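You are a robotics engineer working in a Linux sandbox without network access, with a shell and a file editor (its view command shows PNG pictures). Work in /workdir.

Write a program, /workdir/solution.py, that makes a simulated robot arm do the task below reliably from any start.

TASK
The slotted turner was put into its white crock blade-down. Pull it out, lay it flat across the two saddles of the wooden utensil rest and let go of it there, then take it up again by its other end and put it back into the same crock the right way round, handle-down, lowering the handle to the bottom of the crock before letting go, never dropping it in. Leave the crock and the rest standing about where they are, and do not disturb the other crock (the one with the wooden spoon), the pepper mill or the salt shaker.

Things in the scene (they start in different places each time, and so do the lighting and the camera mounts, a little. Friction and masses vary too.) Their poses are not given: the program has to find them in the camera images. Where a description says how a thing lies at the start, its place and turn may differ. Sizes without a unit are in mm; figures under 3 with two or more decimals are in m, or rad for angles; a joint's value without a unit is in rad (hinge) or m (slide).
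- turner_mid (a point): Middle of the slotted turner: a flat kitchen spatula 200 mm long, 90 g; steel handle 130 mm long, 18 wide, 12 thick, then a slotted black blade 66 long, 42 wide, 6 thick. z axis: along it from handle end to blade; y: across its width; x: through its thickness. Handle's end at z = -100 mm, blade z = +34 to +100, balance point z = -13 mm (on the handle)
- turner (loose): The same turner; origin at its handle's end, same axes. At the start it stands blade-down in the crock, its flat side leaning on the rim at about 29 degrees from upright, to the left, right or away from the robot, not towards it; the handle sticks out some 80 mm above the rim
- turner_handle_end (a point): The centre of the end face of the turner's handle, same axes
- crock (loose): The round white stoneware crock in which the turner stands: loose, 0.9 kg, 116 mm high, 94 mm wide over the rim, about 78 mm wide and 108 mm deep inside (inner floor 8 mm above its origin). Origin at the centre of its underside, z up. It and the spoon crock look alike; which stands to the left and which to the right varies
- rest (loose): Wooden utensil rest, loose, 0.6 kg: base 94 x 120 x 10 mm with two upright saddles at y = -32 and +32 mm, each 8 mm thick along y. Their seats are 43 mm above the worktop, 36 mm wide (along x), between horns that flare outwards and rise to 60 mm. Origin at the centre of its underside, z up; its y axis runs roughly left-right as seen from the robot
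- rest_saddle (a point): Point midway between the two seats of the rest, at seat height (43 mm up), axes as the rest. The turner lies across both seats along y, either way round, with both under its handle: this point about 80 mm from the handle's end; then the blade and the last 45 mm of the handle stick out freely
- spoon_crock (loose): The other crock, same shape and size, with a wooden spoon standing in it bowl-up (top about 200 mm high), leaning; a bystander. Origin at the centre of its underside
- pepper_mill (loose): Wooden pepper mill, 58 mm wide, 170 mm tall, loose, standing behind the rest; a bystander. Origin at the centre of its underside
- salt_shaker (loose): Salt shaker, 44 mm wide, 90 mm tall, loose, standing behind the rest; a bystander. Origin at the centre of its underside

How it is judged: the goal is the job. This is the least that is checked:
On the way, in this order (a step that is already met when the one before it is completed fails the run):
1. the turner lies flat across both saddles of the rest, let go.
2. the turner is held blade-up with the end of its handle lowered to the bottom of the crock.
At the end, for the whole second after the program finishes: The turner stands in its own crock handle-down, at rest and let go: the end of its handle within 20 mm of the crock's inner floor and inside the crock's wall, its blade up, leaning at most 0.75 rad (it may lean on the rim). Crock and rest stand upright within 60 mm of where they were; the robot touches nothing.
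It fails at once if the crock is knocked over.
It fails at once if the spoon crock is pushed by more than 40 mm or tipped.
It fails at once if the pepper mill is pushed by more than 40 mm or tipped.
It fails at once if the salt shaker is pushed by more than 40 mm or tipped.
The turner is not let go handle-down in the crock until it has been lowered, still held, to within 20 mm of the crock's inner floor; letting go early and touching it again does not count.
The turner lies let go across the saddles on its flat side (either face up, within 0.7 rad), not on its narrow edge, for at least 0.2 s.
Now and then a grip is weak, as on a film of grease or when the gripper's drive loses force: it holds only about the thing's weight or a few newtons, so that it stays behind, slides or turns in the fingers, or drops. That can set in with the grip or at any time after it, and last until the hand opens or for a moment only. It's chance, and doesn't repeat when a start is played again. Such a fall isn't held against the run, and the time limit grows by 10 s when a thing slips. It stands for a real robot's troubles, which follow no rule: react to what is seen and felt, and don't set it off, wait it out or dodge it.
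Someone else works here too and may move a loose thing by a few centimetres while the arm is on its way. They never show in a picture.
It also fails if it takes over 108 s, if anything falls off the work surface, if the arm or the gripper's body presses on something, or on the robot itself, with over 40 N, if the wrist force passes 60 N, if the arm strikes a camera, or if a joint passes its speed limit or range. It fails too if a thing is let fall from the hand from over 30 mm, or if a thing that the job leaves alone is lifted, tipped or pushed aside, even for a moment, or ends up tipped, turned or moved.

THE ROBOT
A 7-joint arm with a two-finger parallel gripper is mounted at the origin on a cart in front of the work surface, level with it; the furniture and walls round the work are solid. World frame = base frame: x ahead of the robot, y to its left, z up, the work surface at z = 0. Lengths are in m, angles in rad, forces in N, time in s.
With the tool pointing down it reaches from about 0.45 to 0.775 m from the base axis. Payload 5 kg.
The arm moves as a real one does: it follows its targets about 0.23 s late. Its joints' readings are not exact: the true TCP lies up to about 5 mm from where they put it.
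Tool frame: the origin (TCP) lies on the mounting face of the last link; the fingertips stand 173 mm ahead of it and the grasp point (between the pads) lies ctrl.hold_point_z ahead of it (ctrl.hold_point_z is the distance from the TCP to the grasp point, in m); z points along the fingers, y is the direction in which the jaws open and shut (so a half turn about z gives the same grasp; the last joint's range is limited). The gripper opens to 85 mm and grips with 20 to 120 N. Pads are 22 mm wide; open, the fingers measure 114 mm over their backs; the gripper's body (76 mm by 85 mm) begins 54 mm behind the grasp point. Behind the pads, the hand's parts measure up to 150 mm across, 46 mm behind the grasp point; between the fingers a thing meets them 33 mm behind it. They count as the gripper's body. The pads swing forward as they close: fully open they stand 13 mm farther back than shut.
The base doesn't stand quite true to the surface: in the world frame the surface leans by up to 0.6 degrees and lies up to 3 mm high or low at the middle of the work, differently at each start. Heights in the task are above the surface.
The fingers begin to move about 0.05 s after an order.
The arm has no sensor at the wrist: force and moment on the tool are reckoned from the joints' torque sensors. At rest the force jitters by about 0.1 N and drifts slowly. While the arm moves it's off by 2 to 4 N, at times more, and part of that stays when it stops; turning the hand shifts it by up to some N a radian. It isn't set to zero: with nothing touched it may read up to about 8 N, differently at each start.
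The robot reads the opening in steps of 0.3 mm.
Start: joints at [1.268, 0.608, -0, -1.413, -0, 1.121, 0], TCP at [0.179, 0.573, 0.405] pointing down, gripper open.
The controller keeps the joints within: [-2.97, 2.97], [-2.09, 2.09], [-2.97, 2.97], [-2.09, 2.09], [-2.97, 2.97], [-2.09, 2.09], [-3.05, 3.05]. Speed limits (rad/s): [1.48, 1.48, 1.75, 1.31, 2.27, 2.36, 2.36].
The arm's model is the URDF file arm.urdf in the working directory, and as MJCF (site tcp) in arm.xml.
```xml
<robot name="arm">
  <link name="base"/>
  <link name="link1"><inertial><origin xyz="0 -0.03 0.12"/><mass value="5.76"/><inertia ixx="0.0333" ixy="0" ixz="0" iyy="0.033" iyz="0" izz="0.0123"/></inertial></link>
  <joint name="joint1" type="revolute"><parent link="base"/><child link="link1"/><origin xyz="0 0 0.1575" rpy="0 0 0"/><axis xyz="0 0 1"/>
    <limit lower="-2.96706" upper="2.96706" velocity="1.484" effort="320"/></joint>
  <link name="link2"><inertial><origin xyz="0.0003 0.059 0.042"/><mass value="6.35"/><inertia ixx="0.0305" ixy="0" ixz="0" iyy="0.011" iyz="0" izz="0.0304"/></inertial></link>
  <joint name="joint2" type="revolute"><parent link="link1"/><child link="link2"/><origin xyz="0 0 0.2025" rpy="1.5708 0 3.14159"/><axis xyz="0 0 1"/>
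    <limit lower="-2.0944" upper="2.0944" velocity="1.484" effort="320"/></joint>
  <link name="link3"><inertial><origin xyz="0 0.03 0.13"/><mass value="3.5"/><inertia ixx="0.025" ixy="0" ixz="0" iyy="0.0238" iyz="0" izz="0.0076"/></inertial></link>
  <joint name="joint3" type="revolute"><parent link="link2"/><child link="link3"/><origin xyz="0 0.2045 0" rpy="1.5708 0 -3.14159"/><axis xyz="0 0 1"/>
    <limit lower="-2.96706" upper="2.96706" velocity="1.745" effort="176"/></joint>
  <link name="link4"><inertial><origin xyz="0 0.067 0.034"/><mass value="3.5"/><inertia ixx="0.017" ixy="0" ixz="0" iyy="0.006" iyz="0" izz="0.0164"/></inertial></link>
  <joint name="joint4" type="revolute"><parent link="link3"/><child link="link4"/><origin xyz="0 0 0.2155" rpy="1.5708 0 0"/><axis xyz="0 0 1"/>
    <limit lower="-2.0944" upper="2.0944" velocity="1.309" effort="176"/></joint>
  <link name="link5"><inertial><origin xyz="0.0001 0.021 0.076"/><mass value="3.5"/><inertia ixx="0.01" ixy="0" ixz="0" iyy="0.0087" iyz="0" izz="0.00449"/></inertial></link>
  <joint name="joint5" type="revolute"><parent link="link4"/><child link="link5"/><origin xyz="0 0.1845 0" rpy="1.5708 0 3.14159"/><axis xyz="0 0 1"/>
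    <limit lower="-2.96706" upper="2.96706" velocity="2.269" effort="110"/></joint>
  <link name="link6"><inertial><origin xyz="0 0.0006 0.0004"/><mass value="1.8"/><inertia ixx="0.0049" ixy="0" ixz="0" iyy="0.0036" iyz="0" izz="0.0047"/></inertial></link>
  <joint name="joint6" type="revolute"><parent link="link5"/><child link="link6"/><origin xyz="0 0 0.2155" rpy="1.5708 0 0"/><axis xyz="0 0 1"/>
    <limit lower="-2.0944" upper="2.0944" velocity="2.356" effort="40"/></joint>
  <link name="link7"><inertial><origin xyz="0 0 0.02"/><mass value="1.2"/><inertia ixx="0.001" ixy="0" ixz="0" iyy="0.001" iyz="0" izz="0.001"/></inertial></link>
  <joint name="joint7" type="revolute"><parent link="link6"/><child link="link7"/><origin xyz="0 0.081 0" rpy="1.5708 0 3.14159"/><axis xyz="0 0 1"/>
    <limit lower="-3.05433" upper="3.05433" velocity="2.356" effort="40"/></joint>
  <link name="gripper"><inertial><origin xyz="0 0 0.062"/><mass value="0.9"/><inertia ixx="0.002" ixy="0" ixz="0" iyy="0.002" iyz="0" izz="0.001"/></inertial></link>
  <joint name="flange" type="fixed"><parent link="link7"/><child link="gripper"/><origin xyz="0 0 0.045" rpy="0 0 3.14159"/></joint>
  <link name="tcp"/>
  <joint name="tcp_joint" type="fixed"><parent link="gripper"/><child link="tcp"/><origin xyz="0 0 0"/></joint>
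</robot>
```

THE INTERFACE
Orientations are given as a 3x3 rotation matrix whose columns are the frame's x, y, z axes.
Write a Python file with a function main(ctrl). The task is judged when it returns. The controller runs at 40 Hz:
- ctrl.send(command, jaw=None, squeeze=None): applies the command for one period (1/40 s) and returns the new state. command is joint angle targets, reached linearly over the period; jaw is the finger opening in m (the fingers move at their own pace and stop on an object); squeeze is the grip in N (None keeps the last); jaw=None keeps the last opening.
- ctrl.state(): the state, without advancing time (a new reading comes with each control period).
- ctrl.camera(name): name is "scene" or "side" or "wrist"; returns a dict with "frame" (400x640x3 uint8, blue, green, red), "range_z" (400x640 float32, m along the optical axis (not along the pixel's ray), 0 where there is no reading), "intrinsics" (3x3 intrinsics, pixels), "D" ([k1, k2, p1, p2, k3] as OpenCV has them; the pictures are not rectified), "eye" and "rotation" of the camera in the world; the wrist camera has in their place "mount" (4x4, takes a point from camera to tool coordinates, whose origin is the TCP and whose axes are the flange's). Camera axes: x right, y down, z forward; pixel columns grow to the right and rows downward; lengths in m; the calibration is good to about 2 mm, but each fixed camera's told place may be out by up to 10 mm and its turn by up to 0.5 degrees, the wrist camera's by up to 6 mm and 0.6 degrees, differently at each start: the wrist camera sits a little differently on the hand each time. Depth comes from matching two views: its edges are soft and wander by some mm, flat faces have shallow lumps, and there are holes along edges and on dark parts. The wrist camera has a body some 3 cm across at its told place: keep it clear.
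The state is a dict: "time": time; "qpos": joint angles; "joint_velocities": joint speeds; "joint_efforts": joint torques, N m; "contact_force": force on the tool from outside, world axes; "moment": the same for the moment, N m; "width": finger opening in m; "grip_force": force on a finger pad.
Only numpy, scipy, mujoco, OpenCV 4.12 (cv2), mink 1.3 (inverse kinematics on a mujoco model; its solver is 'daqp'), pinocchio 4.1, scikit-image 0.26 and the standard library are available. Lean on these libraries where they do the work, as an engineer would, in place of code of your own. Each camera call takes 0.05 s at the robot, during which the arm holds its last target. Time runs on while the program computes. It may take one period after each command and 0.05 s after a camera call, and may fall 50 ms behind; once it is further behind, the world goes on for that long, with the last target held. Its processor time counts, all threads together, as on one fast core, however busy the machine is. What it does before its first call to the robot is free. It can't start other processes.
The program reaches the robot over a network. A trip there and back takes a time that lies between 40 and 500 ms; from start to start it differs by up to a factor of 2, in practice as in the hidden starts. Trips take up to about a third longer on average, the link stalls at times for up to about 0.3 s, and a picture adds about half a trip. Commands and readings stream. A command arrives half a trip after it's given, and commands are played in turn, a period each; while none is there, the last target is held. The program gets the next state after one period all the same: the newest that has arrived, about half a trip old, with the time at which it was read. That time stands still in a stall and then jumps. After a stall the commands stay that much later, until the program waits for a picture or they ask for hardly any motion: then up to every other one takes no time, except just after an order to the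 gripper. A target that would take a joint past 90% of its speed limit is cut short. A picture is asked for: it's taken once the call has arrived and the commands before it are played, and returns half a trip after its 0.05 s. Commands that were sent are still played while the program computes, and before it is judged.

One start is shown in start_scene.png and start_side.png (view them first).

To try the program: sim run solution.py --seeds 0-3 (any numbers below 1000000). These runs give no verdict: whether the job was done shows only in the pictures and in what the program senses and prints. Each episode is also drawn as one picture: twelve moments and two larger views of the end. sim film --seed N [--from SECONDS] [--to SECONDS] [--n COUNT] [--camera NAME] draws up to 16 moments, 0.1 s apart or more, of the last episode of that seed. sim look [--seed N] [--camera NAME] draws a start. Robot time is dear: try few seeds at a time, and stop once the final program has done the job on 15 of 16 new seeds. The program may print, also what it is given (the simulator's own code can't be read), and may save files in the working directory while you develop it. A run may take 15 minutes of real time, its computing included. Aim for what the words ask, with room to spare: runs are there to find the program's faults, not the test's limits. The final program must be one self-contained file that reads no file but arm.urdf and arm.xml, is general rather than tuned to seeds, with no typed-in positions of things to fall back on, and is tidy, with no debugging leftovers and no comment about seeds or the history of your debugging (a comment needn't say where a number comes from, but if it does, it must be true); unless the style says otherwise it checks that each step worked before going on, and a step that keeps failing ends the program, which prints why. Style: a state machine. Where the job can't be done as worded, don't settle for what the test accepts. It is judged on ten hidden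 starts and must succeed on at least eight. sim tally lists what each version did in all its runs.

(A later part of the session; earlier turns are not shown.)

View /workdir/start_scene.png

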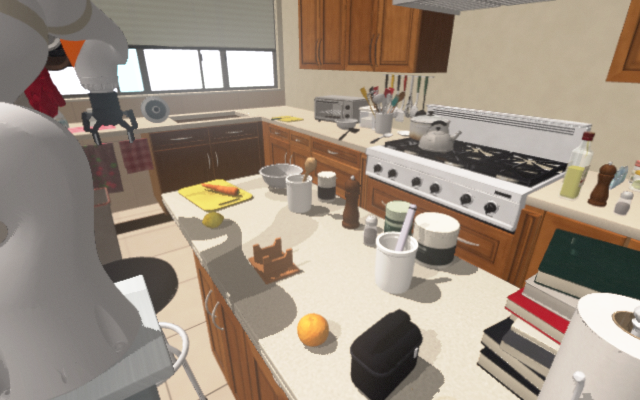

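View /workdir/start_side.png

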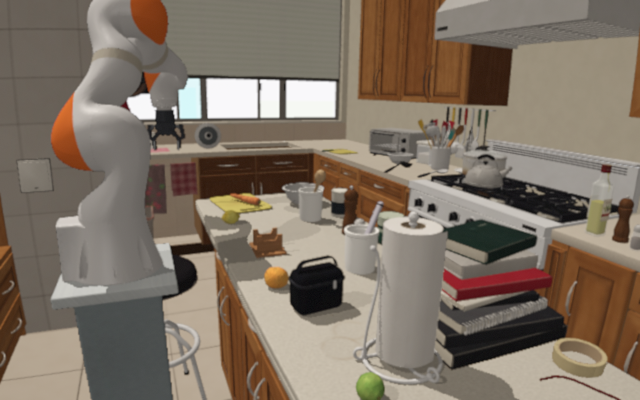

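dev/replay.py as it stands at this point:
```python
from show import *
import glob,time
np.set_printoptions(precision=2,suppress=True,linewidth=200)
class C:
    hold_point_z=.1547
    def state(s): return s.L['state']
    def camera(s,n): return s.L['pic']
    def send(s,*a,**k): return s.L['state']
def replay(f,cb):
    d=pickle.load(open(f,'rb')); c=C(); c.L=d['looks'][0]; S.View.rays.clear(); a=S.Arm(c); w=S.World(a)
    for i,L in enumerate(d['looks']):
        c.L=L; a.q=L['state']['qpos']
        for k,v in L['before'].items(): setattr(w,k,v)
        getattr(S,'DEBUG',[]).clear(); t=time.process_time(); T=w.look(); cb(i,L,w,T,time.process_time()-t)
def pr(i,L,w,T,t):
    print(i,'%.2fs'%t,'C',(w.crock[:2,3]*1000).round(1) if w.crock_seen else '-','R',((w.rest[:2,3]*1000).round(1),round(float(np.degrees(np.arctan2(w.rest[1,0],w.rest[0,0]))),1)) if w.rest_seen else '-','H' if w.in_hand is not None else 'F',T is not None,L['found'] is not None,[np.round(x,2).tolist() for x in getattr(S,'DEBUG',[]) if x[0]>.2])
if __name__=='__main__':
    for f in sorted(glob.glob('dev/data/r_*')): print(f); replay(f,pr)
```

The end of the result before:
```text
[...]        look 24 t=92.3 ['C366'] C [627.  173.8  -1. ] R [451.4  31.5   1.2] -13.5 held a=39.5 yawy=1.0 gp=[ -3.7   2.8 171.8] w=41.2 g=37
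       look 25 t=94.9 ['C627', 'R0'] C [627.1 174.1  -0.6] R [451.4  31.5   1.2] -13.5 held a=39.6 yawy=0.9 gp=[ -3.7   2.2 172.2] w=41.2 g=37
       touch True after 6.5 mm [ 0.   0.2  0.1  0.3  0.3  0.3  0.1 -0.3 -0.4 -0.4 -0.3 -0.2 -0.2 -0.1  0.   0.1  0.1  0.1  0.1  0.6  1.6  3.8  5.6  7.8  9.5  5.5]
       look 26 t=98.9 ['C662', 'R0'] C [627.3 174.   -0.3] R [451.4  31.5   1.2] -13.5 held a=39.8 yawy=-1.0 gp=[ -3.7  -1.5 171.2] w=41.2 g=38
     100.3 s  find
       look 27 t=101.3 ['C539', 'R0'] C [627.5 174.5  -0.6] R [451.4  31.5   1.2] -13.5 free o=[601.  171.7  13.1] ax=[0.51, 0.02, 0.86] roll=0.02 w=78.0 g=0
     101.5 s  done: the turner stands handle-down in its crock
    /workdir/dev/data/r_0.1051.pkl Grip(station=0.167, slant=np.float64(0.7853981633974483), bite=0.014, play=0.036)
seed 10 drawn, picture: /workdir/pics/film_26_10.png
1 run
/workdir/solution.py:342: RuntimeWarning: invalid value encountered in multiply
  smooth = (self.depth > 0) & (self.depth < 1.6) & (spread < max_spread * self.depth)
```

```bash
cd /workdir; cat > dev/a4.py <<'E'
from replay import *
d=pickle.load(open('dev/data/r_0.1124.pkl','rb')); c=C(); L=c.L=d['looks'][6]; j=S.Job(c); w=j.world; a=j.arm
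for k,v in L['after'].items(): setattr(w,k,v)
w.clutter_tree=S.cKDTree(w.clutter); j.laid=True
for g in S.BLADE_GRIPS:
    T=S.tool_for(w.turner,g.in_hand()); q=a.reach(S.nudged(T,(0,0,-.07))); print(np.degrees(g.slant),j.room_for(g,T),q,w.clearance([q],g.opening))
    _,cs,rs=a.spheres(q,g.opening); dd_,i=w.clutter_tree.query(cs); k=np.argmin(dd_-rs); print('   ',k,cs[k],rs[k],w.clutter[i[k]])
g,T=j.plan_grip(); q=a.reach(S.nudged(T,(0,0,-.07))); print(a.q,q)
for lift in (0,.06,.12,.2):
    p=a.arc(q,lift); print(lift,None if p is None else np.array([w.clearance([x],g.opening,None,True) for x in p]).T*1000)
im=np.zeros((400,640,3),np.uint8); p=w.clutter; p=p[np.argsort(p[:,2])]; col=hcol(p[:,2:],np.ones((len(p),1),bool),0,.3)[:,0]
for q,cc in zip(p,col): cv2.circle(im,(int(320-q[1]*600),int((.92-q[0])*600)),2,cc.tolist(),-1)
for T in (w.crock,w.rest): cv2.circle(im,(int(320-T[1,3]*600),int((.92-T[0,3])*600)),28,(255,255,255),1)
e=pickle.load(open('dev/data/r_0.1051.pkl','rb'))
sheet([im,overlay(L),overlay(d['looks'][0])]+[overlay(e['looks'][i]) for i in (5,6,7,8,9,19)])
for q,jw,s in e['log'][::6]:
    if 70<s['time']<79: print('%.2f %.3f w%.1f g%.1f'%(s['time'],jw,s['width']*1e3,s['grip_force']),end=' | ')
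E
python dev/a4.py
```

View /workdir/dev/t.png

```text
45.0 0.0028185250214430796 [ 0.66  1.04 -0.   -1.28 -0.53  1.45  2.58] (np.float64(0.023777283630387003), np.float64(0.08765934025021878))
    22 [0.55 0.24 0.14] 0.022 [0.58 0.21 0.11]
55.0 0.0011525220764760863 [ 0.6   0.91 -0.   -1.42 -0.46  1.27  2.53] (np.float64(0.006152522076476086), np.float64(0.09113106880892773))
    22 [0.55 0.22 0.15] 0.022 [0.56 0.2  0.17]
65.0 -0.013926436436894247 [ 0.53  0.81 -0.   -1.54 -0.38  1.1   2.44] (np.float64(-0.008926436436894248), np.float64(0.0846829901111102))
    22 [0.55 0.2  0.16] 0.022 [0.56 0.2  0.17]
75.0 -0.004416948267744312 [ 0.45  0.72 -0.   -1.65 -0.26  0.93  2.31] (np.float64(0.0005830517322556877), np.float64(0.07759779599526884))
    22 [0.55 0.18 0.17] 0.022 [0.56 0.2  0.18]
[-0.5   0.73 -0.   -1.84  0.78  1.02 -2.51] [ 0.66  1.04 -0.   -1.28 -0.53  1.45  2.58]
0 [[   inf    inf    inf    inf    inf    inf 113.95  95.07  80.59  69.42  39.72  13.42  -3.86 -13.01  -2.8   13.59  23.78]
 [ 78.75  53.24  30.88  15.08   7.74   4.19  10.06   9.71   6.88   6.9   -1.49  -7.71  -7.09  -4.83   2.92  19.11  44.09]]
0.06 [[   inf    inf    inf    inf    inf    inf    inf 124.87  98.34  74.    39.41  11.34   2.07   3.24  11.25  19.56  23.78]
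 [ 78.75  82.01  76.52  65.27  53.1   46.09  43.25  43.56  48.54  38.41  34.2   32.54  33.39  38.63  44.99  48.43  44.09]]
0.12 [[   inf    inf    inf    inf    inf    inf    inf 137.58 101.64  69.59  42.57  19.39  -0.55 -11.35  -0.04  14.02  23.78]
 [ 78.75  91.04  94.15  90.9   85.64  83.44  82.9   85.11  92.37  80.5   72.87  71.92  68.32  67.41  65.23  58.68  44.09]]
0.2 [[   inf    inf    inf    inf    inf    inf    inf    inf 123.6   88.65  57.93  31.78   9.91  -5.78 -11.59   6.41  23.78]
 [ 78.75 103.52 119.29 126.42 129.39 132.83 135.51 141.23 150.42 137.47 127.35 122.99 114.51 105.54  92.57  72.95  44.09]]
70.03 0.000 w78.0 g0.0 | 70.18 0.000 w78.0 g0.0 | 70.33 0.000 w59.3 g0.0 | 70.48 0.000 w41.2 g39.8 | 70.63 0.000 w41.2 g39.7 | 70.78 0.000 w41.7 g11.7 | 70.92 0.000 w41.7 g11.3 | 71.08 0.078 w41.7 g11.3 | 71.23 0.078 w41.7 g11.3 | 71.38 0.078 w48.8 g0.0 | 71.53 0.078 w71.5 g0.0 | 71.67 0.078 w78.0 g0.0 | 71.83 0.078 w78.0 g0.0 | 71.98 0.078 w78.0 g0.0 | 72.13 0.078 w78.0 g0.0 | 72.28 0.078 w78.0 g0.0 | 72.43 0.078 w78.0 g0.0 | 72.58 0.078 w78.0 g0.0 | 72.73 0.078 w78.0 g0.0 | 73.46 0.078 w78.0 g0.0 | 73.61 0.078 w78.0 g0.0 | 73.76 0.078 w78.0 g0.0 | 73.91 0.078 w78.0 g0.0 | 74.05 0.078 w78.0 g0.0 | 74.20 0.078 w78.0 g0.0 | 74.95 0.078 w78.0 g0.0 | 75.10 0.078 w78.0 g0.0 | 75.24 0.078 w78.0 g0.0 | 75.40 0.078 w78.0 g0.0 | 75.55 0.078 w78.0 g0.0 | 75.70 0.078 w78.0 g0.0 | 75.85 0.078 w78.0 g0.0 | 75.99 0.078 w78.0 g0.0 | 76.15 0.078 w78.0 g0.0 | 76.29 0.078 w78.0 g0.0 | 76.45 0.000 w78.0 g0.0 | 76.60 0.000 w78.0 g0.0 | 76.74 0.000 w64.2 g0.0 | 76.89 0.000 w41.7 g7.4 | 77.05 0.000 w41.2 g39.8 | 77.19 0.000 w41.7 g6.1 | 77.35 0.000 w42.0 g3.0 | 77.50 0.000 w42.0 g2.9 | 77.64 0.000 w42.0 g2.2 | 77.80 0.000 w38.2 g0.0 | 77.95 0.000 w14.4 g0.0 | 78.09 0.000 w0.0 g0.0 | 78.85 0.078 w0.0 g0.0 |
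```

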